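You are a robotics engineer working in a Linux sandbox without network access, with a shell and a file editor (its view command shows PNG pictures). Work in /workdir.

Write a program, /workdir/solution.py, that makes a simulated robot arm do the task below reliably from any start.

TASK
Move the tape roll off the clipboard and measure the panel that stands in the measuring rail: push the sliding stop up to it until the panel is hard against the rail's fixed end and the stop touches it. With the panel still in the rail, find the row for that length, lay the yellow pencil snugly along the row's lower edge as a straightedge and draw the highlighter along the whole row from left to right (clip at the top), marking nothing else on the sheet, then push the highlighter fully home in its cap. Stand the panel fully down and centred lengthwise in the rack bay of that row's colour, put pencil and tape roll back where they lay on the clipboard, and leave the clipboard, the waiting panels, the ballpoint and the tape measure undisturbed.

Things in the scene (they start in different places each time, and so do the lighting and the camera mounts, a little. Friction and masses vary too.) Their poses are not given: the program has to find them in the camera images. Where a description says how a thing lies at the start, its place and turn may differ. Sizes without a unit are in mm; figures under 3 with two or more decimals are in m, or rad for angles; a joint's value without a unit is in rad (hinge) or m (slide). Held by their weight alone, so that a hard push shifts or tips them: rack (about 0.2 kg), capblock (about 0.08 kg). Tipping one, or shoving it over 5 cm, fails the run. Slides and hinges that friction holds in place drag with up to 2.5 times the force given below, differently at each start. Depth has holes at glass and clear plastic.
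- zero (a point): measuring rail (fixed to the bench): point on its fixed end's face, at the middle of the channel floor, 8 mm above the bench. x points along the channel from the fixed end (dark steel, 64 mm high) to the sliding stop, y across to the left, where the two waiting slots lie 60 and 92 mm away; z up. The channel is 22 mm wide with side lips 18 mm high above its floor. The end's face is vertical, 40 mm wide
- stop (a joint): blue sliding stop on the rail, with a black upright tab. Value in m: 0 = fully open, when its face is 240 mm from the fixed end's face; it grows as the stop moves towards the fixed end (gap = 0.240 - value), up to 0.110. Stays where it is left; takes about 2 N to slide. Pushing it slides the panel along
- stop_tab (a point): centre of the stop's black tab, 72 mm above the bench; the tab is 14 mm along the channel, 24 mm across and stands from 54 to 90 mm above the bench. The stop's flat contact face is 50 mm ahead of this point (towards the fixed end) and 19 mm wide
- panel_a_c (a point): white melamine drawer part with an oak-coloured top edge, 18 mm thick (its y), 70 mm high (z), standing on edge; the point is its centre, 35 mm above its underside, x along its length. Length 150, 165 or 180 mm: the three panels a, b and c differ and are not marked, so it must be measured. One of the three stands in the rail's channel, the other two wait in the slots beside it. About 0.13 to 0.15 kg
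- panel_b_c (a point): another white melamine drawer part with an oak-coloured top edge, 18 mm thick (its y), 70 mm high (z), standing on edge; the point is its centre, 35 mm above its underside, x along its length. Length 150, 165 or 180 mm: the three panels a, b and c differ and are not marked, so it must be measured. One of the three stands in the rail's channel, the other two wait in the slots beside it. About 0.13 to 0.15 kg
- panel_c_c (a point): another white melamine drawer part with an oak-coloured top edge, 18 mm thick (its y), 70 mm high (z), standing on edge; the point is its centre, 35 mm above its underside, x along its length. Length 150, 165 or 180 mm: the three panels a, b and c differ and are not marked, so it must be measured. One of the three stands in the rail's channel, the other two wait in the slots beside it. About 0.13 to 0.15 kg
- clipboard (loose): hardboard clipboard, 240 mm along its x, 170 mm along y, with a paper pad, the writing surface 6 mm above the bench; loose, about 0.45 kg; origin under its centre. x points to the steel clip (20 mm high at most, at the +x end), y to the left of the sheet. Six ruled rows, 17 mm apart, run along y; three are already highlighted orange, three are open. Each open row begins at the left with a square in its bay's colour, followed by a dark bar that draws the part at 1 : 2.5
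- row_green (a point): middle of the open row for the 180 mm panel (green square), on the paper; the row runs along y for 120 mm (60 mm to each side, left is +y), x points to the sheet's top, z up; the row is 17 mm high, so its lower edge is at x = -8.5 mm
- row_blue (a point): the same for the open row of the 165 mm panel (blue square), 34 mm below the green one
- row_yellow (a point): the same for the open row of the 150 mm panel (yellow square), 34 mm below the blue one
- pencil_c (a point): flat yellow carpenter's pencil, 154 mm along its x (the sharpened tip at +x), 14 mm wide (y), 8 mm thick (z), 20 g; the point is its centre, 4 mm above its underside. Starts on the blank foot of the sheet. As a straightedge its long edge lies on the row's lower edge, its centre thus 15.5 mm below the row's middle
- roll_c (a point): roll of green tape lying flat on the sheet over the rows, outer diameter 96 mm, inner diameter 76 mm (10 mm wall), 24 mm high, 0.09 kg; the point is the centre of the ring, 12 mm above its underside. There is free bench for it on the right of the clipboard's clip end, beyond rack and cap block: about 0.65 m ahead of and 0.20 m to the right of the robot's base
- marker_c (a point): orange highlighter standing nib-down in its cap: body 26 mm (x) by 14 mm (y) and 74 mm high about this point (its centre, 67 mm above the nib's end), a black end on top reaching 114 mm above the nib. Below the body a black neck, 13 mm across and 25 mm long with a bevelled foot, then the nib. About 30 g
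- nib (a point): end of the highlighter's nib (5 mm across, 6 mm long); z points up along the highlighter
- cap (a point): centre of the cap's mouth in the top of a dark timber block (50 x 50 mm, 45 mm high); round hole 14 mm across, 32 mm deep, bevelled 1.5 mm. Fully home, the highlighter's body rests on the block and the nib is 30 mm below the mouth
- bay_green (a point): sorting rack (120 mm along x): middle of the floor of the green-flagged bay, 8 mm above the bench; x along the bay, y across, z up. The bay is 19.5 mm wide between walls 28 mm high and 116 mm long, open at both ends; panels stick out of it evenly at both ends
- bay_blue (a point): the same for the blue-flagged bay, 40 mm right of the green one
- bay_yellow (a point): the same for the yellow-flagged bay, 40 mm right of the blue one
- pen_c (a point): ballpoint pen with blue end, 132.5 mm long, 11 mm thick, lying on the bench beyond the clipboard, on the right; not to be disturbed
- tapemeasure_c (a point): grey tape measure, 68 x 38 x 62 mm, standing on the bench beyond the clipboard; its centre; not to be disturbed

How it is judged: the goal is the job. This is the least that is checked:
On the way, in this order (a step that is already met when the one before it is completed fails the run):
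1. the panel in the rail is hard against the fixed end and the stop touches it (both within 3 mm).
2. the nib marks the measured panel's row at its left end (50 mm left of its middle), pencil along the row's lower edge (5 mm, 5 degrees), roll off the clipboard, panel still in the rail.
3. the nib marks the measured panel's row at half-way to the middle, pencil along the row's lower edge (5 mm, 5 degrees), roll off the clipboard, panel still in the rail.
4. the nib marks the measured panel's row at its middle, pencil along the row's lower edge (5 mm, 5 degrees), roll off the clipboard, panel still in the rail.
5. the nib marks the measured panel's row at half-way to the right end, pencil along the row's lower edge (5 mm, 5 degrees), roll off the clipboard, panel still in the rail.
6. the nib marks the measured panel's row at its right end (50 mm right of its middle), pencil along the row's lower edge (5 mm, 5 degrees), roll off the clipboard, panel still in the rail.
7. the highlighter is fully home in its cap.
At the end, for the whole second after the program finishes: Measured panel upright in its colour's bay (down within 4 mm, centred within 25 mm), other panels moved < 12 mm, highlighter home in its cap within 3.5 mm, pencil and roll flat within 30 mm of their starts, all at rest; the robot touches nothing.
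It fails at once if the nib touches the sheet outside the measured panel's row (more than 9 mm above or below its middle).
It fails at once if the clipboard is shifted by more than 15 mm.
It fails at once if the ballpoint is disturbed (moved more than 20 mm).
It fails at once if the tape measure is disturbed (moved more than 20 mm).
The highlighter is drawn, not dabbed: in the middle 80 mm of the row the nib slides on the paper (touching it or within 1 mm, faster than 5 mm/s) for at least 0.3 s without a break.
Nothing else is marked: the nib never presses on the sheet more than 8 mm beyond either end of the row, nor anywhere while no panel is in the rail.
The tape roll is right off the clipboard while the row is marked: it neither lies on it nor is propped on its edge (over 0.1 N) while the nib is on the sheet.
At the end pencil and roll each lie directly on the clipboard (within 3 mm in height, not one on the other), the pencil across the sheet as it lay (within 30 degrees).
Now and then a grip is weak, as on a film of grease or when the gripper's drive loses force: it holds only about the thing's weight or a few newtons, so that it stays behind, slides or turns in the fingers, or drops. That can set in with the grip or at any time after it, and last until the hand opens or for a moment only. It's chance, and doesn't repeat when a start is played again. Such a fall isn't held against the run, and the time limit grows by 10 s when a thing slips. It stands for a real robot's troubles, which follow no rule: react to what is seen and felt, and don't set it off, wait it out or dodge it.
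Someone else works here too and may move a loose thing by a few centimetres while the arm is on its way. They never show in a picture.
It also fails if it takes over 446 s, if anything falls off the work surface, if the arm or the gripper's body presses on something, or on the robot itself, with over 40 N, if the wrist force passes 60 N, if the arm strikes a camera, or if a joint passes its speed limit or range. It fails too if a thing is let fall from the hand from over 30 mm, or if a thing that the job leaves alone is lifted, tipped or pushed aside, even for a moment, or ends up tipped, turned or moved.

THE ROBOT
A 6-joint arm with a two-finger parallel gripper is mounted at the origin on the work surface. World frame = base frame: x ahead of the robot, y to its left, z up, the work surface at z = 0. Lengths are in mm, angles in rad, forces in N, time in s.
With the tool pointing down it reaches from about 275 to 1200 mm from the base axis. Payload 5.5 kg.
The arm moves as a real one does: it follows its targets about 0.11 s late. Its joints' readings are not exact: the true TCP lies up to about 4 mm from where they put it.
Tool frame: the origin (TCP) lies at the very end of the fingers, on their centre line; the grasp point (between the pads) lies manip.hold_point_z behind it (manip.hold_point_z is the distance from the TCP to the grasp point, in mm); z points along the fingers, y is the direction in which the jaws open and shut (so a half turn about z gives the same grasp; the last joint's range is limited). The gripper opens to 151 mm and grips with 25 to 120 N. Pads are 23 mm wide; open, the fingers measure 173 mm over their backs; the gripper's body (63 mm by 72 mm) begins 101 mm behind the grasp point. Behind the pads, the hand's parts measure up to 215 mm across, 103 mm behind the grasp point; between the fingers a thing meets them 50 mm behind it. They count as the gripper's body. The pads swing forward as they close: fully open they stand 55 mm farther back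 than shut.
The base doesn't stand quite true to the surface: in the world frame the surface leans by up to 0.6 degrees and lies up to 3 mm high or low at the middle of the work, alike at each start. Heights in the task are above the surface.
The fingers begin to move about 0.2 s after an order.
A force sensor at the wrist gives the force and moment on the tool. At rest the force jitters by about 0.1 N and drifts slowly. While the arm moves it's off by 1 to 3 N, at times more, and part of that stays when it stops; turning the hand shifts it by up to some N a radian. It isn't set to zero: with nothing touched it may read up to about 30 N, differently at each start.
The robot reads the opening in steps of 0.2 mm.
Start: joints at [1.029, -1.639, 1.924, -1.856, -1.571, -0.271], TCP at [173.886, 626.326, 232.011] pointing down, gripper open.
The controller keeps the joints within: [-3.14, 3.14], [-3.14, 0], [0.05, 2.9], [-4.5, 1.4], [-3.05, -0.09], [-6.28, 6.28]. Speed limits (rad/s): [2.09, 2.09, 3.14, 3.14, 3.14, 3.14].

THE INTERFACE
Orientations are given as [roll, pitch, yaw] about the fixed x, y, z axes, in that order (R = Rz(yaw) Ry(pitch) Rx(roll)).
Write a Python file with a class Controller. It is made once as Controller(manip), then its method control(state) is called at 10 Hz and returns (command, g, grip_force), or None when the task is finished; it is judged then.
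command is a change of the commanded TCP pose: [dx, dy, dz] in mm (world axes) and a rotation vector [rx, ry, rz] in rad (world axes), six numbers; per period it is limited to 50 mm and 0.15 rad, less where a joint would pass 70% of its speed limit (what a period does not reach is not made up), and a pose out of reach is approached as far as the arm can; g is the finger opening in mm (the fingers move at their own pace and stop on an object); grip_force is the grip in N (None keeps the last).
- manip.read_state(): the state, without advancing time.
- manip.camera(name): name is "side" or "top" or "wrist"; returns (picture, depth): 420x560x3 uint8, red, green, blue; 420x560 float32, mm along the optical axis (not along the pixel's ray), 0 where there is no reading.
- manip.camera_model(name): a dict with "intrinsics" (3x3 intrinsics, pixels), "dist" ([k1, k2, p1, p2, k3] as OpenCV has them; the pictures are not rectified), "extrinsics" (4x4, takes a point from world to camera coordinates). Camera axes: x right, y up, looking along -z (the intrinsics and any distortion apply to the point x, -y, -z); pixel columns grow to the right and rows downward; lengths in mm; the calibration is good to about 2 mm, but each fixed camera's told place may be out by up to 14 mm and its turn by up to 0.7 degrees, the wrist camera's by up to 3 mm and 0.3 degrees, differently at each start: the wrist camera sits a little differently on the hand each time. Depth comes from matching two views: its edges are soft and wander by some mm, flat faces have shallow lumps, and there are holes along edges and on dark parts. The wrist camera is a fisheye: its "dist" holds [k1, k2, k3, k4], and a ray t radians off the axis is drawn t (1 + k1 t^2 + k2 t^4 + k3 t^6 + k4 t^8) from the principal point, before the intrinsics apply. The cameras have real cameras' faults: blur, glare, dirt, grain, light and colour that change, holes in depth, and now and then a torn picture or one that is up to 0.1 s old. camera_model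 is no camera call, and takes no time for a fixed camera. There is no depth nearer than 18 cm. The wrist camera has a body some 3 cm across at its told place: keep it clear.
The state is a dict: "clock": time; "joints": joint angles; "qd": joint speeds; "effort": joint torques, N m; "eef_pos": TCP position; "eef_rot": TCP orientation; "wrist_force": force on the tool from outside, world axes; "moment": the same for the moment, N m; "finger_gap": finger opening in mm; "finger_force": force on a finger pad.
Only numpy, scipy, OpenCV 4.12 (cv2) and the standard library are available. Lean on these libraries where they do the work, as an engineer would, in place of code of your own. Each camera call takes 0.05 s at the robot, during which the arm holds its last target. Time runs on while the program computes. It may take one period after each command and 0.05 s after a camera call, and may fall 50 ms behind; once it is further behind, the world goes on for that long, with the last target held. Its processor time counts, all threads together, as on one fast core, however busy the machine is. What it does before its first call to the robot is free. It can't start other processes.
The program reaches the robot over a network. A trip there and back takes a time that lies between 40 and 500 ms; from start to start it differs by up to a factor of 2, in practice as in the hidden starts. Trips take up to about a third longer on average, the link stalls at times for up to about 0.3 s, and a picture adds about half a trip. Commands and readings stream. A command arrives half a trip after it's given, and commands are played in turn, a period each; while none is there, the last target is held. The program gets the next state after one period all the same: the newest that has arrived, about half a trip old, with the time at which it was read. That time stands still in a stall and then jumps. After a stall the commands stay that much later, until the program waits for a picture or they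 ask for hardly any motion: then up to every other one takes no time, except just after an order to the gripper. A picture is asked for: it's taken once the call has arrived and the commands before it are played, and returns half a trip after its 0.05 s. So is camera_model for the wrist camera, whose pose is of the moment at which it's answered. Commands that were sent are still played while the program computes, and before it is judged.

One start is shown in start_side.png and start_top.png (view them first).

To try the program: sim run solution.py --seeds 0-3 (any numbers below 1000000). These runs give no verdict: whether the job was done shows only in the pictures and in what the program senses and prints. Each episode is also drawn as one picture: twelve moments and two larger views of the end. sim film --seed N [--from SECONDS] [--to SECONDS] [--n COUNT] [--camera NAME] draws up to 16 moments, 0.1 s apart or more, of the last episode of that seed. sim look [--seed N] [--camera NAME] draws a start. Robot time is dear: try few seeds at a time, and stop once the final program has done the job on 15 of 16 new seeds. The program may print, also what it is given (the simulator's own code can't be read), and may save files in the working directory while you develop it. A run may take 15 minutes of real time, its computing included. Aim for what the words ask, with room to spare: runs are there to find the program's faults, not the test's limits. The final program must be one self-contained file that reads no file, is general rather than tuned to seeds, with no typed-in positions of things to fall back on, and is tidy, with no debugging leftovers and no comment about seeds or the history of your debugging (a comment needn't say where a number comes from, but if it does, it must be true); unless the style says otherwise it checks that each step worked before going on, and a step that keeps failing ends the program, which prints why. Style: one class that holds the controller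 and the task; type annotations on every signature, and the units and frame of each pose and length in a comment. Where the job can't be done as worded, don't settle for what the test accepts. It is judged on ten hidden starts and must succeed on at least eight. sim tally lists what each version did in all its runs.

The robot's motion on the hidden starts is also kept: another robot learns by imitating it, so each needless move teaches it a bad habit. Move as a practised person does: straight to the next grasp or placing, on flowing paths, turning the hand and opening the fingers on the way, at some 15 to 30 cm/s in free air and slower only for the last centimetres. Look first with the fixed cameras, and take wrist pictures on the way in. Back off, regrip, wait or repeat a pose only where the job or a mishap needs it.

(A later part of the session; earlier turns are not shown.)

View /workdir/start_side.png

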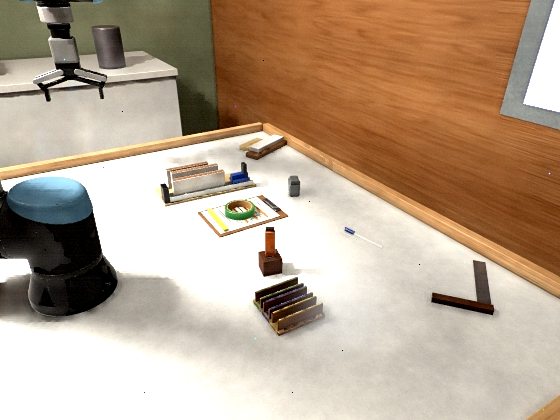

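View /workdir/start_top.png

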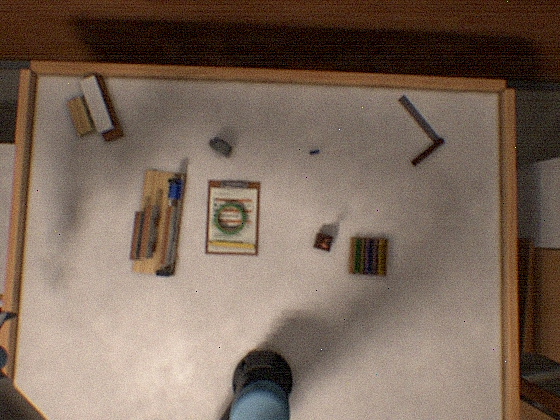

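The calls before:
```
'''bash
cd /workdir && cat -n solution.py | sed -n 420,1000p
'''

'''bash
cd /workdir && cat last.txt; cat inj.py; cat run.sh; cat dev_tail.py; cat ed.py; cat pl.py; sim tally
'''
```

```text
   420	        view, (lying, width, thickness) = yield from self._look(lambda view: (view, self._find_fallen(view, "panel")))
   421	        redness = self._sample(view, view.red / (view.grey + 0.05), lying[[0, 1, 3]], (-55, 55, 35 * side, 35 * side, 5, 13))
   422	        oak = side if redness > 0.12 else -side
   423	        print("oak", oak, side, redness)
   424	        on_end = self._pose(np.r_[spot[:2], outward], self._bench_z(spot) + half, np.pi / 2)
   425	        yield from self._shift("fallen panel", lying, self._leaning_grasp(lying, width, thickness), width, on_end)
   426	        # From here on in the panel's own frame: its underside faces away from the hand.
   427	        stand = np.r_[spot[:2], outward - oak * np.pi / 2]
   428	        yield from self._shift("panel", self._pose(self._at(stand, 35, 0), on_end[2], -np.pi / 2),
   429	                               self._pose(self._at(stand, -8, 0), on_end[2] - 12, -LEAN), 18, self._pose(stand, self._bench_z(spot)))
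   430	        self.spots["panel"] = np.r_[spot[:2], self._wrap(stand[2], np.pi)]
   431	
   432	    def _grip(self, name: str, thing: Array, grasp: Array, width: float) -> Steps:
   433	        """Come down to the hand's pose `grasp` and grip the thing, `width` mm wide, whose pose is `thing`."""
   434	        yield from self._travel(self._raised(35, grasp), (self._raised(25, grasp), NEAR), (grasp, 40), opening=width + 28)
   435	        yield from self._close(name, width, width - 9, self._unmatrix(np.linalg.inv(self._matrix(grasp)) @ self._matrix(thing)))
   436	        self.exit = [(self._raised(15), SLOW)]
   437	
   438	    def _shift(self, name: str, thing: Array, grasp: Array, width: float, goal: Array) -> Steps:
   439	        """Grip a thing and set it down gently on the bench in the pose `goal`."""
   440	        yield from self._grip(name, thing, grasp, width)
   441	        place = self._holding(goal[[0, 1, 3]], goal[2], goal[4])
   442	        yield from self._travel(self._raised(25, place), (self._raised(15, place), 100), (self._raised(3, place), 30))
   443	        yield from self._hold(8)
   444	        yield from self._feel(DOWN, 5, 2.5, 0.8, self.state["wrist_force"].copy())
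   445	        yield from self._release(goal[[0, 1, 3]], goal[2] - self._bench_z(goal), width + 28, goal[4])
   446	
   447	    # ------------------------------------------------------------------ motion
   448	
   449	    def _move(self, *legs: Leg, opening: float | None = None, free: Array | None = None) -> Steps:
   450	        """Pass through the legs with rounded corners, setting `opening` once the last place is left.
   451	
   452	        With `free`, the wrist force with nothing touched, the move ends early if the hand is held up.
   453	        """
   454	        leaving, legs, self.exit = len(self.exit), (*self.exit, *legs), []
   455	        poses = np.array([self.pose, *(pose for pose, _ in legs)])
   456	        steps = np.diff(poses, axis=0)
   457	        # Leaning, and turning while leaning, swing the whole wrist about the TCP: those go slower.
   458	        swing = np.hypot(steps[:, 3] * (1 + 2 * np.abs(poses[:, 4]).max()), 2.5 * steps[:, 4])
   459	        spans = np.maximum(np.linalg.norm(steps[:, :3], axis=1) / [speed for _, speed in legs], swing / TURN_RATE)
   460	        times = np.r_[0, np.cumsum(spans + 1e-6)]
   461	        ticks = np.arange(-2, np.ceil(times[-1] / PERIOD) + 4) * PERIOD
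   462	        path = np.transpose([np.convolve(np.interp(ticks, times, axis), np.array([1, 2, 2, 1]) / 6, "valid")
   463	                             for axis in poses.T])
   464	        for index, pose in enumerate(path):
   465	            if opening is not None and index * PERIOD >= times[leaving]:
   466	                self.opening = opening
   467	            if free is not None and self.state["wrist_force"][2] - free[2] > 8:
   468	                yield np.r_[self.pose[:2], self.state["eef_pos"][2], self.pose[3:]]
   469	                return
   470	            yield pose
   471	            yield from self._mind_load()
   472	
   473	    def _mind_load(self) -> Steps:
   474	        """Brake and fail the step if the fingers have closed on nothing."""
   475	        if self.load and self.state["finger_gap"] < self.load.gap - 5:
   476	            name, self.load = self.load.name, None
   477	            self.lost.add(name)
   478	            self.spots[name] = np.r_[self.state["eef_pos"][:2], self.pose[3]]
   479	            for _ in range(3):
   480	                yield self.pose + 0.5 * self.step * [1, 1, self.step[2] > 0, 1, 1, 1]
   481	            self.exit = [(self._raised(25), NEAR)]
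   482	            raise RuntimeError(f"the {name} slipped from the fingers")
   483	
   484	    def _travel(self, goal: Array, *then: Leg, opening: float | None = None, speed: float = FAST,
   485	                clearance: float | None = None) -> Steps:
   486	        """Go to the pose `goal` on the lowest arch that clears every known obstacle, and on through `then`."""
   487	        start = self.exit[-1][0] if self.exit else self.pose
   488	        share = np.linspace(0, 1, 25)
   489	        path = start + share[:, None] * (goal - start)
   490	        clearance = clearance or CLEARANCE.get(self.load.name if self.load else "", 15.0)
   491	        rising = np.minimum(clearance, 15 + 5 * share * clearance)
   492	        for gap in {self.load.gap} if self.load else {self.opening, self.opening if opening is None else opening}:
   493	            path[:, 2] = np.maximum(path[:, 2], self._clear_z(path, gap, 20) + rising)
   494	        hull = ConvexHull(np.r_[np.c_[share, path[:, 2]], [[0, -1e3], [1, -1e3]]])
   495	        corners = sorted(index for index in hull.vertices if index < len(share))
   496	        yield from self._move(*[(path[index], speed) for index in corners], *then, opening=opening)
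   497	
   498	    def _clear_z(self, poses: Array, gap: float, margin: float, ignore: str = "") -> Array:
   499	        """For each pose, the lowest TCP z at which hand and load stay `margin` mm beside every obstacle."""
   500	        solids = np.vstack([cells for name, cells in self.solids.items() if name != ignore])
   501	        relief = np.zeros((400, 400), np.float32)    # 4 mm cells from x = -200, y = -800
   502	        np.maximum.at(relief, tuple(np.clip((solids[:, :2] + [200, 800]) // 4, 0, 399).astype(int).T), solids[:, 2])
   503	        relief = cv2.dilate(relief, cv2.getStructuringElement(cv2.MORPH_ELLIPSE, (int(margin / 4) * 2 + 1,) * 2))
   504	        body = np.vstack([*self._hand_parts(gap), self.mount[:3, 3] + self._lattice((-18, 18) * 3, 20)])
   505	        needs = []
   506	        for pose in poses:
   507	            points = self._apply(self._matrix(pose), body)
   508	            heights = relief[tuple(np.clip((points[:, :2] + [200, 800]) // 4, 0, 399).astype(int).T)]
   509	            needs.append(self._bench_z(pose) + np.max(heights - points[:, 2] + pose[2]))
   510	        return np.array(needs)
   511	
   512	    def _feel(self, direction: Array, reach: float, force: float, lead: float, free: Array) -> Steps:
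   513	        """Creep along the world `direction` for up to `reach` mm; true if `force` N oppose it.
   514	
   515	        The target stays within `lead` mm of the last reported position, which bounds the force
   516	        however late the reports come. `free` is the wrist force with nothing touched.
   517	        """
   518	        start, sent = self.pose.copy(), 0.0
   519	        for _ in range(int(15 * reach / lead) + 30):
   520	            done = (self.state["eef_pos"] - start[:3]) @ direction
   521	            if (free - self.state["wrist_force"]) @ direction > force:
   522	                yield start + np.r_[max(done, -2 * lead) * direction, 0, 0, 0]
   523	                return True
   524	            if done > reach:
   525	                break
   526	            sent = np.clip(done + lead, sent, sent + lead / 4)
   527	            yield start + np.r_[sent * direction, 0, 0, 0]
   528	            yield from self._mind_load()
   529	        return False
   530	
   531	    def _hold(self, periods: int) -> Steps:
   532	        for _ in range(periods):
   533	            yield self.pose
   534	            yield from self._mind_load()
   535	
   536	    def _close(self, name: str, width: float, opening: float, held: Array | None = None) -> Steps:
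   537	        """Close towards `opening` mm on a thing `width` mm wide, whose pose in the hand frame is `held`."""
   538	        wide, self.opening = self.opening, opening
   539	        for _ in range(25):
   540	            yield self.pose
   541	            if self.state["finger_force"] > 0.6 * GRIP or self.state["finger_gap"] < opening + 1:
   542	                break
   543	        gap = self.state["finger_gap"]
   544	        if self.state["finger_force"] < 0.6 * GRIP or abs(gap - width) > 4:
   545	            yield from self._open(wide)
   546	            raise RuntimeError(f"there is no firm grip on the {name}")
   547	        self.load = SimpleNamespace(name=name.removeprefix("fallen "), shape=name, gap=gap,
   548	                                    pose=np.r_[0, 0, -HANG[name], 0, 0, 0] if held is None else held)
   549	        self.solids.pop(self.load.name, None)
   550	
   551	    def _open(self, opening: float) -> Steps:
   552	        gap, self.opening = self.state["finger_gap"], opening
   553	        for _ in range(25):
   554	            yield self.pose
   555	            yield from self._mind_load()
   556	            if self.state["finger_gap"] > gap + 5:
   557	                break
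   558	        self.exit = [(self._raised(20), 120)]
   559	
   560	    def _release(self, spot: Array, under: float, opening: float, pitch: float = 0.0) -> Steps:
   561	        """Let go of the held thing, which rests at `spot` with its origin at the height `under`."""
   562	        yield from self._hold(1)
   563	        yield from self._open(opening)
   564	        self._note(self.load.shape, spot, under, pitch)
   565	        self.load = None
   566	
   567	    def _holding(self, spot: Array, z: float, pitch: float = 0.0) -> Array:
   568	        """The hand's pose that puts the held thing at `spot`, its origin at world `z`."""
   569	        pose = self._unmatrix(self._matrix(self._pose(spot, z, pitch)) @ np.linalg.inv(self._matrix(self.load.pose)))
   570	        pose[3] = self.pose[3] + self._wrap(pose[3] - self.pose[3], 2 * np.pi)
   571	        return pose
   572	
   573	    def _load_z(self) -> float:
   574	        return self._apply(self._matrix(self.pose), self.load.pose[:3])[2]
   575	
   576	    def _raised(self, by: float, pose: Array | None = None) -> Array:
   577	        return (self.pose if pose is None else pose) + [0, 0, by, 0, 0, 0]
   578	
   579	    # ------------------------------------------------------------------ geometry
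   580	
   581	    @staticmethod
   582	    def _rotation(pose: Array) -> Rotation:
   583	        return Rotation.from_euler("ZYX", pose[3:])
   584	
   585	    def _matrix(self, pose: Array) -> Array:
   586	        matrix = np.eye(4)
   587	        matrix[:3, :3], matrix[:3, 3] = self._rotation(pose).as_matrix(), pose[:3]
   588	        return matrix
   589	
   590	    @staticmethod
   591	    def _unmatrix(matrix: Array) -> Array:
   592	        return np.r_[matrix[:3, 3], Rotation.from_matrix(matrix[:3, :3]).as_euler("ZYX")]
   593	
   594	    @staticmethod
   595	    def _apply(matrix: Array, points: Array) -> Array:
   596	        return points @ matrix[:3, :3].T + matrix[:3, 3]
   597	
   598	    @staticmethod
   599	    def _pose(spot: Array, z: float, pitch: float = 0.0) -> Array:
   600	        return np.array([spot[0], spot[1], z, spot[2], pitch, 0.0])
   601	
   602	    @staticmethod
   603	    def _wrap(angle: float, period: float) -> float:
   604	        return (angle + period / 2) % period - period / 2
   605	
   606	    @staticmethod
   607	    def _at(spot: Array, x: Any, y: Any, yaw: float = 0.0) -> Array:
   608	        """The world spot(s) lying at x, y, yaw in the frame of `spot`."""
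   609	        c, s = np.cos(spot[2]), np.sin(spot[2])
   610	        return np.stack(np.broadcast_arrays(spot[0] + c * x - s * y, spot[1] + s * x + c * y, spot[2] + yaw), -1)
   611	
   612	    @staticmethod
   613	    def _into(spot: Array, world: Array) -> Array:
   614	        """World points (x, y) or a world spot, expressed in the frame of `spot`."""
   615	        c, s = np.cos(spot[2]), np.sin(spot[2])
   616	        size = world.shape[-1]
   617	        return (world - spot[:size]) @ np.array([[c, -s, 0], [s, c, 0], [0, 0, 1]])[:size, :size]
   618	
   619	    @staticmethod
   620	    def _pad_back(opening: float) -> float:
   621	        """How far the fingertips stand behind the TCP at this opening, mm."""
   622	        return LINK - np.sqrt(LINK ** 2 - (opening / 2) ** 2)
   623	
   624	    @staticmethod
   625	    def _box(x: Array, y: Array, x0: float, x1: float, y0: float, y1: float) -> Array:
   626	        return ((x >= x0) & (x <= x1) & (y >= y0) & (y <= y1)).astype(float)
   627	
   628	    @staticmethod
   629	    def _outline(x0: float, x1: float, y0: float, y1: float, height: float) -> Array:
   630	        """A level rectangle's edges (-y, +x, +y, -x side), anticlockwise from above."""
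   631	        corners = np.array([[x0, y0, height], [x1, y0, height], [x1, y1, height], [x0, y1, height]], float)
   632	        return np.stack([corners, np.roll(corners, -1, axis=0)], axis=1)
   633	
   634	    @staticmethod
   635	    def _lattice(box: Sequence[float], pitch: float) -> Array:
   636	        """Points at most `pitch` mm apart that fill a box."""
   637	        axes = [np.linspace(low, high, int(abs(high - low) / pitch) + 2) for low, high in zip(box[::2], box[1::2])]
   638	        return np.stack(np.meshgrid(*axes), -1).reshape(-1, 3)
   639	
   640	    def _boxes(self, name: str) -> list[tuple[float, ...]]:
   641	        half = (self.length or max(ROW_X)) / 2
   642	        return {"panel": [(-half, half, -9, 9, 0, 70)], "fallen panel": [(-half, half, -35, 35, -9, 9)], **BOXES}[name]
   643	
   644	    def _hand_parts(self, gap: float) -> list[Array]:
   645	        """Points in the hand frame that fill each convex part of the hand, and its load, at this finger gap."""
   646	        half, tip = gap / 2, self._pad_back(gap)
   647	        links = [((-14, 14, half + 3, half + 22, tip + 38, tip + 55), (-14, 14, 6, 20, 118, 135)),
   648	                 ((-22, 22, half + 14, half + 36, tip + 58, tip + 80), (-22, 22, 12, 36, 135, 160))]
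   649	        parts = [self._lattice((-12.5, 12.5, half - 1, half + 13, tip - 1, tip + 45), 12),
   650	                 self._lattice((-20, 20, 0, 38, 130, 200), 20),
   651	                 *(np.vstack([self._lattice(box, 20) for box in np.linspace(*ends, 4)]) for ends in links)]
   652	        parts += [part * [1, -1, 1] for part in parts]
< truncated lines 234-371 >
...., 1])
   791	        world[..., 2] = points[..., 2] + self._bench(view, world)
   792	        return world
   793	
   794	    def _sample(self, view: View, image: Array, spot: Array, box: Sequence[float]) -> float:
   795	        """The median of an image over a box in the frame of `spot`, as far as that is visible."""
   796	        pixels = self._project(view.lens, view.frame, self._placed(view, spot, self._lattice(box, 2))).T[::-1]
   797	        visible = ndimage.map_coordinates(view.clear, pixels, order=0)
   798	        if not visible.any():
   799	            raise RuntimeError("the hand hides what is to be seen")
   800	        return float(np.median(ndimage.map_coordinates(image, pixels, order=1)[visible]))
   801	
   802	    def _top_height(self, view: View, spot: Array, box: Sequence[float]) -> float:
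   803	        """The median height of the view's points within a box in the frame of `spot`."""
   804	        x, y = self._into(spot, view.points[:, :2]).T
   805	        heights = view.points[self._box(x, y, *box[:4]) > 0, 2]
   806	        heights = heights[(heights > box[4]) & (heights < box[5])]
   807	        if len(heights) < 10:
   808	            raise RuntimeError("the depth picture has a hole where it is needed")
   809	        return float(np.median(heights))
   810	
   811	    # ------------------------------------------------------------------ image search and fit
   812	
   813	    @staticmethod
   814	    def _grid(centre: Sequence[float], reach: float, cell: float) -> Array:
   815	        """World x, y of a square plan's cells."""
   816	        axis = np.arange(-int(reach / cell), int(reach / cell) + 1) * cell
   817	        return np.stack(np.meshgrid(centre[0] + axis, centre[1] + axis, indexing="ij"), -1)
   818	
   819	    @staticmethod
   820	    def _relief(view: View, grid: Array) -> Array:
   821	        """Height seen at each cell of a plan, NaN where there is no reading."""
   822	        xy = view.points[:, :2]
   823	        points = view.points[((xy > grid[0, 0] - 5) & (xy < grid[-1, -1] + 5)).all(axis=1)]
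   824	        _, index = cKDTree(points[:, :2], balanced_tree=False).query(grid, distance_upper_bound=1.3 * (grid[1, 0, 0] - grid[0, 0, 0]))
   825	        return np.r_[points[:, 2], np.nan][index]
   826	
   827	    @staticmethod
   828	    def _band(relief: Array, low: float, high: float) -> Array:
   829	        """+1 where the height lies between low and high, -1 elsewhere, 0 where it is unknown."""
   830	        return np.where(np.isnan(relief), 0.0, np.where((relief > low) & (relief < high), 1.0, -1.0))
   831	
   832	    def _tint(self, view: View, colour: Array, level: float, grid: Array, height: float) -> Array:
   833	        """A colour measure laid on a plan at this height: up to +1 above `level`, -1 below, 0 if hidden."""
   834	        pixels = self._project(view.lens, view.frame, np.dstack([grid, self._bench(view, grid) + height]))
   835	        layer = (np.clip(colour / (view.grey + 0.15) / level - 1, -1, 1) * view.clear).astype(np.float32)
   836	        return cv2.remap(layer, pixels.astype(np.float32), None, cv2.INTER_LINEAR)
   837	
   838	    def _search(self, layer: Array, grid: Array, shape: Callable[[Array, Array], Array], size: float,
   839	                yaws: Iterable[float]) -> tuple[Array, float]:
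   840	        """The spot at which `shape` (+1 on the thing, -1 around it) matches best, and how well (up to 1)."""
   841	        local = self._grid((0, 0), size, grid[1, 0, 0] - grid[0, 0, 0])
   842	        best = (np.zeros(3), -np.inf)
   843	        for yaw in yaws:
   844	            mask = shape(*np.moveaxis(self._into(np.array([0, 0, yaw]), local), -1, 0))
   845	            weights = (mask > 0) / (2 * (mask > 0).sum()) - (mask < 0) / (2 * (mask < 0).sum())
   846	            score = cv2.filter2D(layer.astype(np.float32), -1, weights.astype(np.float32), borderType=cv2.BORDER_CONSTANT)
   847	            cell = np.unravel_index(score.argmax(), score.shape)
   848	            if score[cell] > best[1]:
   849	                best = (np.r_[grid[cell], yaw], float(score[cell]))
   850	        return best
   851	
   852	    def _fit(self, view: View, image: Array, model: Callable[[Array], Array], start: Array,
   853	             spread: Sequence[float], reaches: Sequence[float] = (4, 2.5, 1.5), ridges: bool = False) -> tuple[Array, float]:
   854	        """Fit a model's straight edges to the image's; also gives the share of them that was met.
   855	
   856	        `model` maps the parameters to edges (n, 2, 3), each with the brighter side on its left as the
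   857	        camera sees it. `spread` is how far off `start` may be; `reaches` are search widths in pixels.
   858	        With `ridges`, the model's lines are the middles of thin bright stripes.
   859	        """
   860	        ends = self._project(view.lens, view.frame, model(start))
   861	        counts = np.maximum(np.linalg.norm(ends[:, 1] - ends[:, 0], axis=1) / 2, 3).astype(int)
   862	        edge = np.repeat(np.arange(len(ends)), counts)
   863	        along = np.concatenate([(np.arange(count) + 0.5) / count for count in counts])[:, None]
   864	
   865	        def pixels(values: Array, shift: float = 0.0) -> Array:
   866	            first, last = model(values)[edge].transpose(1, 0, 2)
   867	            return self._project(view.lens, view.frame, first + (along + shift) * (last - first))
   868	
   869	        values, spread = start, np.asarray(spread, float)
   870	        for reach in reaches:
   871	            here = pixels(values)
   872	            normal = (pixels(values, 0.01) - here) @ np.array([[0, -1], [1, 0]])
   873	            normal /= np.linalg.norm(normal, axis=1, keepdims=True) + 1e-12
   874	            offsets = np.arange(-reach - 2, reach + 2.01, 0.125)
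   875	            lines = (here[:, None] + offsets[:, None] * normal[:, None]).astype(np.float32)
   876	            profiles = cv2.remap(-image if ridges else image, lines, None, cv2.INTER_LINEAR)
   877	            slope = ndimage.gaussian_filter1d(profiles, 8 if ridges else 6, axis=1, order=1 + ridges, truncate=6)[:, 16:-16]
   878	            visible = cv2.remap(view.clear.astype(np.uint8), lines[:, 16:-16], None, cv2.INTER_NEAREST).all(axis=1)
   879	            peak = slope.argmax(axis=1)
   880	            use = visible & (peak > 0) & (peak < slope.shape[1] - 1) & (slope.max(axis=1) > 0)
   881	            if use.sum() < 6:
   882	                return values, 0.0
   883	            found = here + offsets[16 + peak, None] * normal
   884	
   885	            def misses(trial: Array) -> Array:
   886	                return ((pixels(trial) - found) * normal).sum(axis=1)[use]
   887	
   888	            values = least_squares(lambda trial: np.r_[misses(trial), 0.3 * (trial - start) / spread], values,
   889	                                   loss="cauchy", f_scale=max(0.4, reach / 4), x_scale=spread, max_nfev=12).x
   890	        return values, (np.abs(misses(values)) < 0.8).sum() / visible.sum()
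   891	
   892	    # ------------------------------------------------------------------ finding the things
   893	
   894	    def _rail_shape(self, x: Array, y: Array) -> Array:
   895	        return (2 * (self._box(x, y, -16, 0, -20, 20) + self._box(x, y, 50, 150, -9, 9) + self._box(x, y, 50, 150, 52, 100))
   896	                - self._box(x, y, -35, 0, -38, 38) - self._box(x, y, 0, 220, -30, 38) * (np.abs(y) > 16)
   897	                - self._box(x, y, 50, 150, -9, 9) - self._box(x, y, 50, 150, 52, 100))
   898	
   899	    def _clipboard_shape(self, x: Array, y: Array) -> Array:
   900	        rim = self._box(x, y, -120, 120, -85, 85) - self._box(x, y, -111, 94, -75, 75) - self._box(x, y, 94.1, 120, -46, 46)
   901	        return 2 * rim - self._box(x, y, -130, 130, -95, 95) + self._box(x, y, -100, 85, -66, 66)
   902	
   903	    @staticmethod
   904	    def _roll_shape(x: Array, y: Array) -> Array:
   905	        off = np.abs(np.hypot(x, y) - 44)
   906	        return 2.0 * (off < 4.5) - (off < 14)
   907	
   908	    def _pencil_shape(self, x: Array, y: Array) -> Array:
   909	        return self._slab(67, 7, 8)(x + 10, y)
   910	
   911	    def _slab(self, half_x: float, half_y: float, rim: float) -> Callable[[Array, Array], Array]:
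   912	        return lambda x, y: (2 * self._box(x, y, -half_x, half_x, -half_y, half_y)
   913	                             - self._box(x, y, -half_x - rim, half_x + rim, -half_y - rim, half_y + rim))
   914	
   915	    @staticmethod
   916	    def _yaws(middle: float, reach: float, step: float) -> Array:
   917	        return middle + np.arange(-round(reach / step), round(reach / step) + 1) * step
   918	
   919	    def _survey(self) -> None:
   920	        """Find every thing roughly in the top camera's picture."""
   921	        view = self._view("top", *self.manip.camera("top"))
   922	        grid = self._grid((560, 0), 600, 3.0)[80:-75]
   923	        relief = self._relief(view, grid)
   924	        ahead = self._yaws(0, 0.36, 0.03)
   925	        found = {"rail": self._search(self._band(relief, 45, 100), grid, self._rail_shape, 225, ahead),
   926	                 "clipboard": self._search(self._tint(view, view.red, 0.1, grid, PAPER), grid, self._clipboard_shape, 165, ahead),
   927	                 "roll": self._search(self._tint(view, view.green, 0.08, grid, 30), grid, self._roll_shape, 60, [0]),
   928	                 "rack": self._search(self._band(relief, 12, 42), grid, self._slab(58, 58, 12), 100, ahead),
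   929	                 "marker": self._search(self._band(relief, 92, 160), grid, self._slab(12, 7, 9), 30, self._yaws(0, 1.4, 0.2))}
   930	        found["block"] = (found["marker"][0], 1.0)
   931	        close = self._grid(found["clipboard"][0], 160, 3.0)
   932	        found["pencil"] = self._search(self._tint(view, view.yellow, 0.12, close, 14), close, self._pencil_shape, 88,
   933	                                       found["clipboard"][0][2] + np.pi / 2 + ahead)
   934	        for name, (spot, score) in found.items():
   935	            if score < 0.25:
   936	                raise RuntimeError(f"the top camera does not show the {name}")
   937	            self._note(name, spot, {"roll": PAPER, "pencil": PAPER, "marker": NIB_HOME}.get(name, 0.0))
   938	        self._note("panel", self._at(self.spots["rail"], 100, 0), FLOOR)
   939	        known = cKDTree(np.vstack(list(self.solids.values()))[:, :2]).query(grid, distance_upper_bound=25)[0] < 25
   940	        other = ndimage.median_filter(np.nan_to_num(relief), 3)
   941	        # The ballpoint is clear: only its blue end has a colour, and its barrel is a hole in the depth.
   942	        blue = ndimage.binary_opening(self._tint(view, view.blue, 0.1, grid, 6) > 0) & ~known
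   943	        if blue.any():
   944	            barrel = ndimage.binary_opening(np.isnan(relief), np.ones((1, 3))) & (ndimage.distance_transform_edt(~blue) < 135 / 3)
   945	            other[(blue | barrel) & (other < 12)] = 12
   946	        cells = ndimage.binary_opening(other > 11, np.ones((1, 3))) & (other < 140) & ~known
   947	        self.solids["other"] = np.c_[grid[cells], other[cells]]
   948	
   949	    def _refine(self, view: View, name: str, image: Array, edges: Array, spot: Array,
   950	                spread: Sequence[float] = (4, 4, 0.05), ridges: bool = False) -> Array:
   951	        """Fit the spot of a thing whose edges are given as x, y in its own frame and height."""
   952	        spot, share = self._fit(view, image, lambda trial: self._placed(view, trial, edges), spot, spread, ridges=ridges)
   953	        if share < 0.45:
   954	            raise RuntimeError(f"the outline of the {name} is not seen")
   955	        return spot
   956	
   957	    def _locate(self, name: str, layer: Callable[[Array], Array], shape: Callable[[Array, Array], Array], size: float,
   958	                yaws: Iterable[float], cell: float = 2.0) -> Array:
   959	        """Search a plan around a thing's last spot, widely if it was dropped; `layer` fills the plan."""
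   960	        grid = self._grid(self.spots[name], size + (220 if name in self.lost else 80), cell)
   961	        spot, score = self._search(layer(grid), grid, shape, size, yaws)
   962	        if score < 0.3:
   963	            raise RuntimeError(f"the {name} is not seen")
   964	        return spot
   965	
   966	    def _find_rail(self, view: View) -> tuple[Array, float]:
   967	        """The rail's spot and the length of the panel in it."""
   968	        rail = self.spots["rail"]
   969	        grid = self._grid(self._at(rail, 80, 20), 180, 2.0)
   970	        relief = self._relief(view, grid)
   971	        rail, _ = self._search(self._band(relief, 55, 85), grid, self._rail_shape, 225, self._yaws(rail[2], 0.1, 0.02))
   972	        layer = self._band(relief, 70, 85) * (np.abs(self._into(rail, grid)[..., 1]) < 30)
   973	        panel, _ = self._search(layer, grid, self._slab(70, 9, 8), 85, self._yaws(rail[2], 0.04, 0.02))
   974	        panel, length = self._fit_panel_top(view, panel, PANEL_TOP, ROW_X)
   975	        grid = self._grid(self._at(panel, -100, 0), 80, 1.0)
   976	        layer = self._band(self._relief(view, grid), 56, 70) + self._tint(view, 1 - view.grey, 0.8, grid, 64)
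   977	
   978	        def fixed_end(x: Array, y: Array) -> Array:
   979	            return 2 * self._box(x, y, -16, 0, -20, 20) - self._box(x, y, -28, 0, -30, 20)
   980	
   981	        rail, _ = self._search(layer * (np.abs(self._into(panel, grid)[..., 1]) < 32), grid, fixed_end, 42, [panel[2]])
   982	        rail = self._refine(view, "rail", -view.grey, self._outline(-16, 0, -20, 20, 64)[[0, 3]], rail, (3, 3, 1e-4))
   983	        return self._note("rail", rail), length
   984	
   985	    def _fit_panel_top(self, view: View, spot: Array, top: float, lengths: Iterable[int]) -> tuple[Array, float]:
   986	        """Spot and length of the upright panel whose oak top, at the height `top`, runs through `spot`."""
   987	        grid = self._grid(spot, 125, 2.0)
   988	        votes = self._band(self._relief(view, grid), top - 8, top + 7) + 0.7 * self._tint(view, view.red, 0.15, grid, top) - 0.3
   989	        x, y = np.moveaxis(self._into(spot, grid), -1, 0)
   990	        x, votes = x[np.abs(y) < 6], votes[np.abs(y) < 6]
   991	        _, middle, length = max((votes[np.abs(x - middle) < length / 2].sum(), middle, length)
   992	                                for length in lengths for middle in range(-30, 31))
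   993	
   994	        def edges(values: Array) -> Array:
   995	            return self._placed(view, values[:3], self._outline(-values[3] / 2, values[3] / 2, -8.5, 8.5, top))
   996	
   997	        values, share = self._fit(view, view.red, edges, np.r_[self._at(spot, middle, 0), length], (3, 3, 0.05, 3))
   998	        if share < 0.5:
   999	            raise RuntimeError("the outline of the panel is not seen")
  1000	        return values[:3], values[3]
```

```text
seed 4: ran (115.61 s, 5.32 s of it while the program computed)
  peaks (forces smoothed over 0.04 s; joint_speed as a share of its limit): {'wrist_N': 19.26, 'joint_speed': 0.52}
  printed:
    LOG /workdir/d/r_1799227116446232477
    The panel measures 181.6 mm: it is the 180 mm part
    held marker [-1.0950e+00 -5.8836e+01  1.5000e-02] [ 7.1000e-01 -0.0000e+00 -5.8836e+01 -0.0000e+00 -5.0000e-03 -0.0000e+00] 1.0
    nib -0.07019899175823596
    stroke 2.5147115946753082 3.876783273400092 -0.11009727785954518
    held marker [-2.9600e-01 -5.8875e+01  5.0000e-03] [-2.2800e-01 -0.0000e+00 -5.8875e+01  0.0000e+00  2.0000e-03  0.0000e+00] 1.0
    seat True 0.08677983978298442
    INJECT panel 51.275
    Trying again: the panel slipped from the fingers
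    Trying again: the panel slipped from the fingers
    oak -1.0 -1.0 0.288739949464798
    Trying again: the panel slipped from the fingers
    oak -1.0 -1.0 0.299560010433197
    Stopped: there is no firm grip on the panel
seed 5: ran (116.02 s, 4.77 s of it while the program computed)
  peaks (forces smoothed over 0.04 s; joint_speed as a share of its limit): {'wrist_N': 19.43, 'joint_speed': 0.4}
  printed:
    LOG /workdir/d/r_1799227116378876350
    The panel measures 180.0 mm: it is the 180 mm part
    held marker [ 1.1450e+00 -8.8511e+01 -1.4000e-02] [-3.8600e-01  0.0000e+00 -8.8511e+01  0.0000e+00  1.8000e-02  0.0000e+00] 1.0
    Trying again: the highlighter has slipped too far to draw with
    held marker [-8.3000e-01 -8.8448e+01  1.0000e-03] [-9.0100e-01 -0.0000e+00 -8.8448e+01  0.0000e+00  2.1000e-02  0.0000e+00] 1.0
    seat True -0.9502856070543153
    held marker [-2.3400e+00 -6.2918e+01  2.5000e-02] [-1.3970e+00  0.0000e+00 -6.2918e+01  0.0000e+00  2.7000e-02  0.0000e+00] 0.875
    nib -0.9536301125905347
    stroke 2.428327011934913 3.9166746977740594 -0.13249134446564476
    held marker [-1.3100e+00 -6.2932e+01  1.4000e-02] [-5.8400e-01 -0.0000e+00 -6.2932e+01 -0.0000e+00  3.0000e-03 -0.0000e+00] 1.0
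    seat True -0.8373399248510083
    INJECT panel 68.275
    Trying again: the panel slipped from the fingers
    oak -1.0 -1.0 0.42839401960372925
    Trying again: there is no firm grip on the panel
    Looking again: the panel is not seen
    Trying again: the panel is not seen
    Looking again: the panel is not seen
    Stopped: the panel is not seen
seed 6: ran (102.02 s, 4.72 s of it while the program computed)
  peaks (forces smoothed over 0.04 s; joint_speed as a share of its limit): {'wrist_N': 26.06, 'joint_speed': 0.41}
  printed:
    LOG /workdir/d/r_1799227116417472049
    The panel measures 183.1 mm: it is the 180 mm part
    held marker [-5.6600e-01 -5.8202e+01  1.1000e-02] [ 8.7200e-01 -0.0000e+00 -5.8202e+01 -0.0000e+00 -7.0000e-03 -0.0000e+00] 1.0
    nib -0.13101005008195266
    stroke 2.334155605579002 4.210207363974471 -0.025785003517504894
    held marker [-9.50e-01 -5.82e+01  1.40e-02] [ 3.17e-01  0.00e+00 -5.82e+01 -0.00e+00 -2.00e-03 -0.00e+00] 1.0
    seat True 0.1328317694237331
    INJECT panel 54.0333
    Trying again: the panel slipped from the fingers
    oak 1.0 -1.0 0.104807049036026
    Trying again: there is no firm grip on the panel
    Looking again: the panel is not seen
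    Trying again: the panel is not seen
    Looking again: the panel is not seen
    Stopped: the panel is not seen
seed 4 drawn, picture: /workdir/pics/film_32_4.png
seed 5 drawn, picture: /workdir/pics/film_32_5.png
seed 6 drawn, picture: /workdir/pics/film_32_6.png
3 run
class Controller(Controller):
    plan=PLAN;n=0;held=0;last=None
    def control(s,st):
        r=super().control(st)
        if r is None: return r
        nm=s.load.shape if s.load else None
        s.held=s.held+1 if nm==s.last else 0;s.last=nm
        if nm and s.plan and s.plan[0][0]==nm and s.held==s.plan[0][1]:
            s.plan=s.plan[1:];s.n=4;s.g=s.load.gap+6;print('INJECT',nm,st['clock'])
        if s.n: s.n-=1;return r[0],s.g,r[2]
        return r
#!/bin/bash
cd /workdir; cat solution.py dev_tail.py $2 > dev.py
sim run dev.py --seeds $1 > last.txt 2>&1
python3 - <<'P'
import re,os
t=open('/workdir/last.txt').read()
for m in re.finditer(r'seed (\d+): (?:(?!seed \d+:).)*?LOG (\S+)',t,re.S):
    if os.path.exists(m[2]+'.pk'): os.rename(m[2]+'.pk',f'/workdir/d/e_{m[1]}.pk')
P
grep -v -e LOG -e printed: last.txt | sed 's/(forces smoothed.*limit)//'

import pickle as _pk, time as _time
_Base=Controller
class _Rec:
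    def __init__(s,m,out,c): s.m=m;s.out=out;s.c=c
    def camera(s,n):
        r=s.m.camera(n);c=s.c
        s.out['pics'].append(dict(name=n,im=r[0],d=r[1].astype(np.float16) if False else r[1],pose=c.pose.copy(),opening=c.opening,load=c.load and dict(vars(c.load)),lost=set(c.lost),solids=dict(c.solids),state=c.state,spots=dict(c.spots),length=c.length,mount=c.mount.copy(),where=c.where(),levels=list(c.levels)))
        c.dump();return r
    def camera_model(s,n): r=s.m.camera_model(n);s.out['models'][n]=r;return r
    def __getattr__(s,k): return getattr(s.m,k)
class Controller(_Base):
    def __init__(s,m):
        s.out=dict(pics=[],models={},log=[]);s.fn=f'/workdir/d/r_{_time.time_ns()}';print('LOG',s.fn);s.np=0
        super().__init__(_Rec(m,s.out,s))
    def where(s):
        import sys
        f=sys._getframe();n=[]
        while f: n.append(f.f_code.co_name);f=f.f_back
        return [k for k in n[::-1] if k.startswith('_') and not k.startswith('__')]
    def stack(s):
        g=s.job;n=[]
        while g is not None and hasattr(g,'gi_code'): n.append(g.gi_code.co_name);g=g.gi_yieldfrom
        return n[1:]
    def dump(s):
        with open(s.fn+'.pk','ab') as f:
            _pk.dump(dict(pics=s.out['pics'],models=s.out['models'],log=s.out['log']),f)
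        s.out['pics']=[];s.out['log']=[]
    def control(s,st):
        try: r=super().control(st)
        except Exception:
            s.dump();raise
        s.out['log'].append((st,s.pose.copy(),s.opening,s.stack()))
        if r is None or len(s.out['log'])>=3: s.dump()
        return r
s=open('/workdir/solution.py').read()
def between(a,b,new):
    global s
    i=s.index(a);j=s.index(b,i);s=s[:i]+new+s[j:]
def rep(a,b):
    global s
    assert a in s,a
    s=s.replace(a,b)
def done(): open('/workdir/solution.py','w').write(s)
from devlib import *
o=load(f'd/e_{sys.argv[1]}.pk');t0,t1=float(sys.argv[2]),float(sys.argv[3]);k=int(sys.argv[4]) if len(sys.argv)>4 else 1
for st,p,g,w in o['log'][::k]:
    if t0<=st['clock']<=t1: print('%.2f'%st['clock'],np.round(p[:4],2),np.round(st['eef_pos']-p[:3],2),np.round(st['wrist_force'],1),'g%.0f %.1f f%.1f'%(g,st['finger_gap'],st['finger_force']),'/'.join(w))
version 1, probe0.py: 2 runs, on seeds 0-1; peak wrist force 0 N, highest fall 0 mm, largest shift of a thing to be left alone 0 mm
version 2, probe0.py: 14 runs, on seeds 2-15; peak wrist force 0 N, highest fall 0 mm, largest shift of a thing to be left alone 0 mm
version 3, probe1.py: 2 runs, on seeds 0-1; peak wrist force 60 N, highest fall 0 mm, largest shift of a thing to be left alone 0 mm
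version 4, dev.py: 1 runs, on seeds 0; peak wrist force 5 N, highest fall 0 mm, largest shift of a thing to be left alone 0 mm
version 5, dev.py: 1 runs, on seeds 0; peak wrist force 2 N, highest fall 0 mm, largest shift of a thing to be left alone 0 mm
version 6, dev.py: 1 runs, on seeds 0; peak wrist force 26 N, highest fall 0 mm, largest shift of a thing to be left alone 0 mm
version 7, dev.py: 1 runs, on seeds 0; peak wrist force 49 N, highest fall 0 mm, largest shift of a thing to be left alone 172 mm
version 8, dev.py: 4 runs, on seeds 0-3; peak wrist force 31 N, highest fall 0 mm, largest shift of a thing to be left alone 220 mm
version 9, dev.py: 1 runs, on seeds 3; peak wrist force 42 N, highest fall 0 mm, largest shift of a thing to be left alone 0 mm
version 10, dev.py: 2 runs, on seeds 4-5; peak wrist force 60 N, highest fall 51 mm, largest shift of a thing to be left alone 346 mm
version 11, dev.py: 3 runs, on seeds 4-6; peak wrist force 26 N, highest fall 108 mm, largest shift of a thing to be left alone 351 mm
The program as it stands hasn't run.
```

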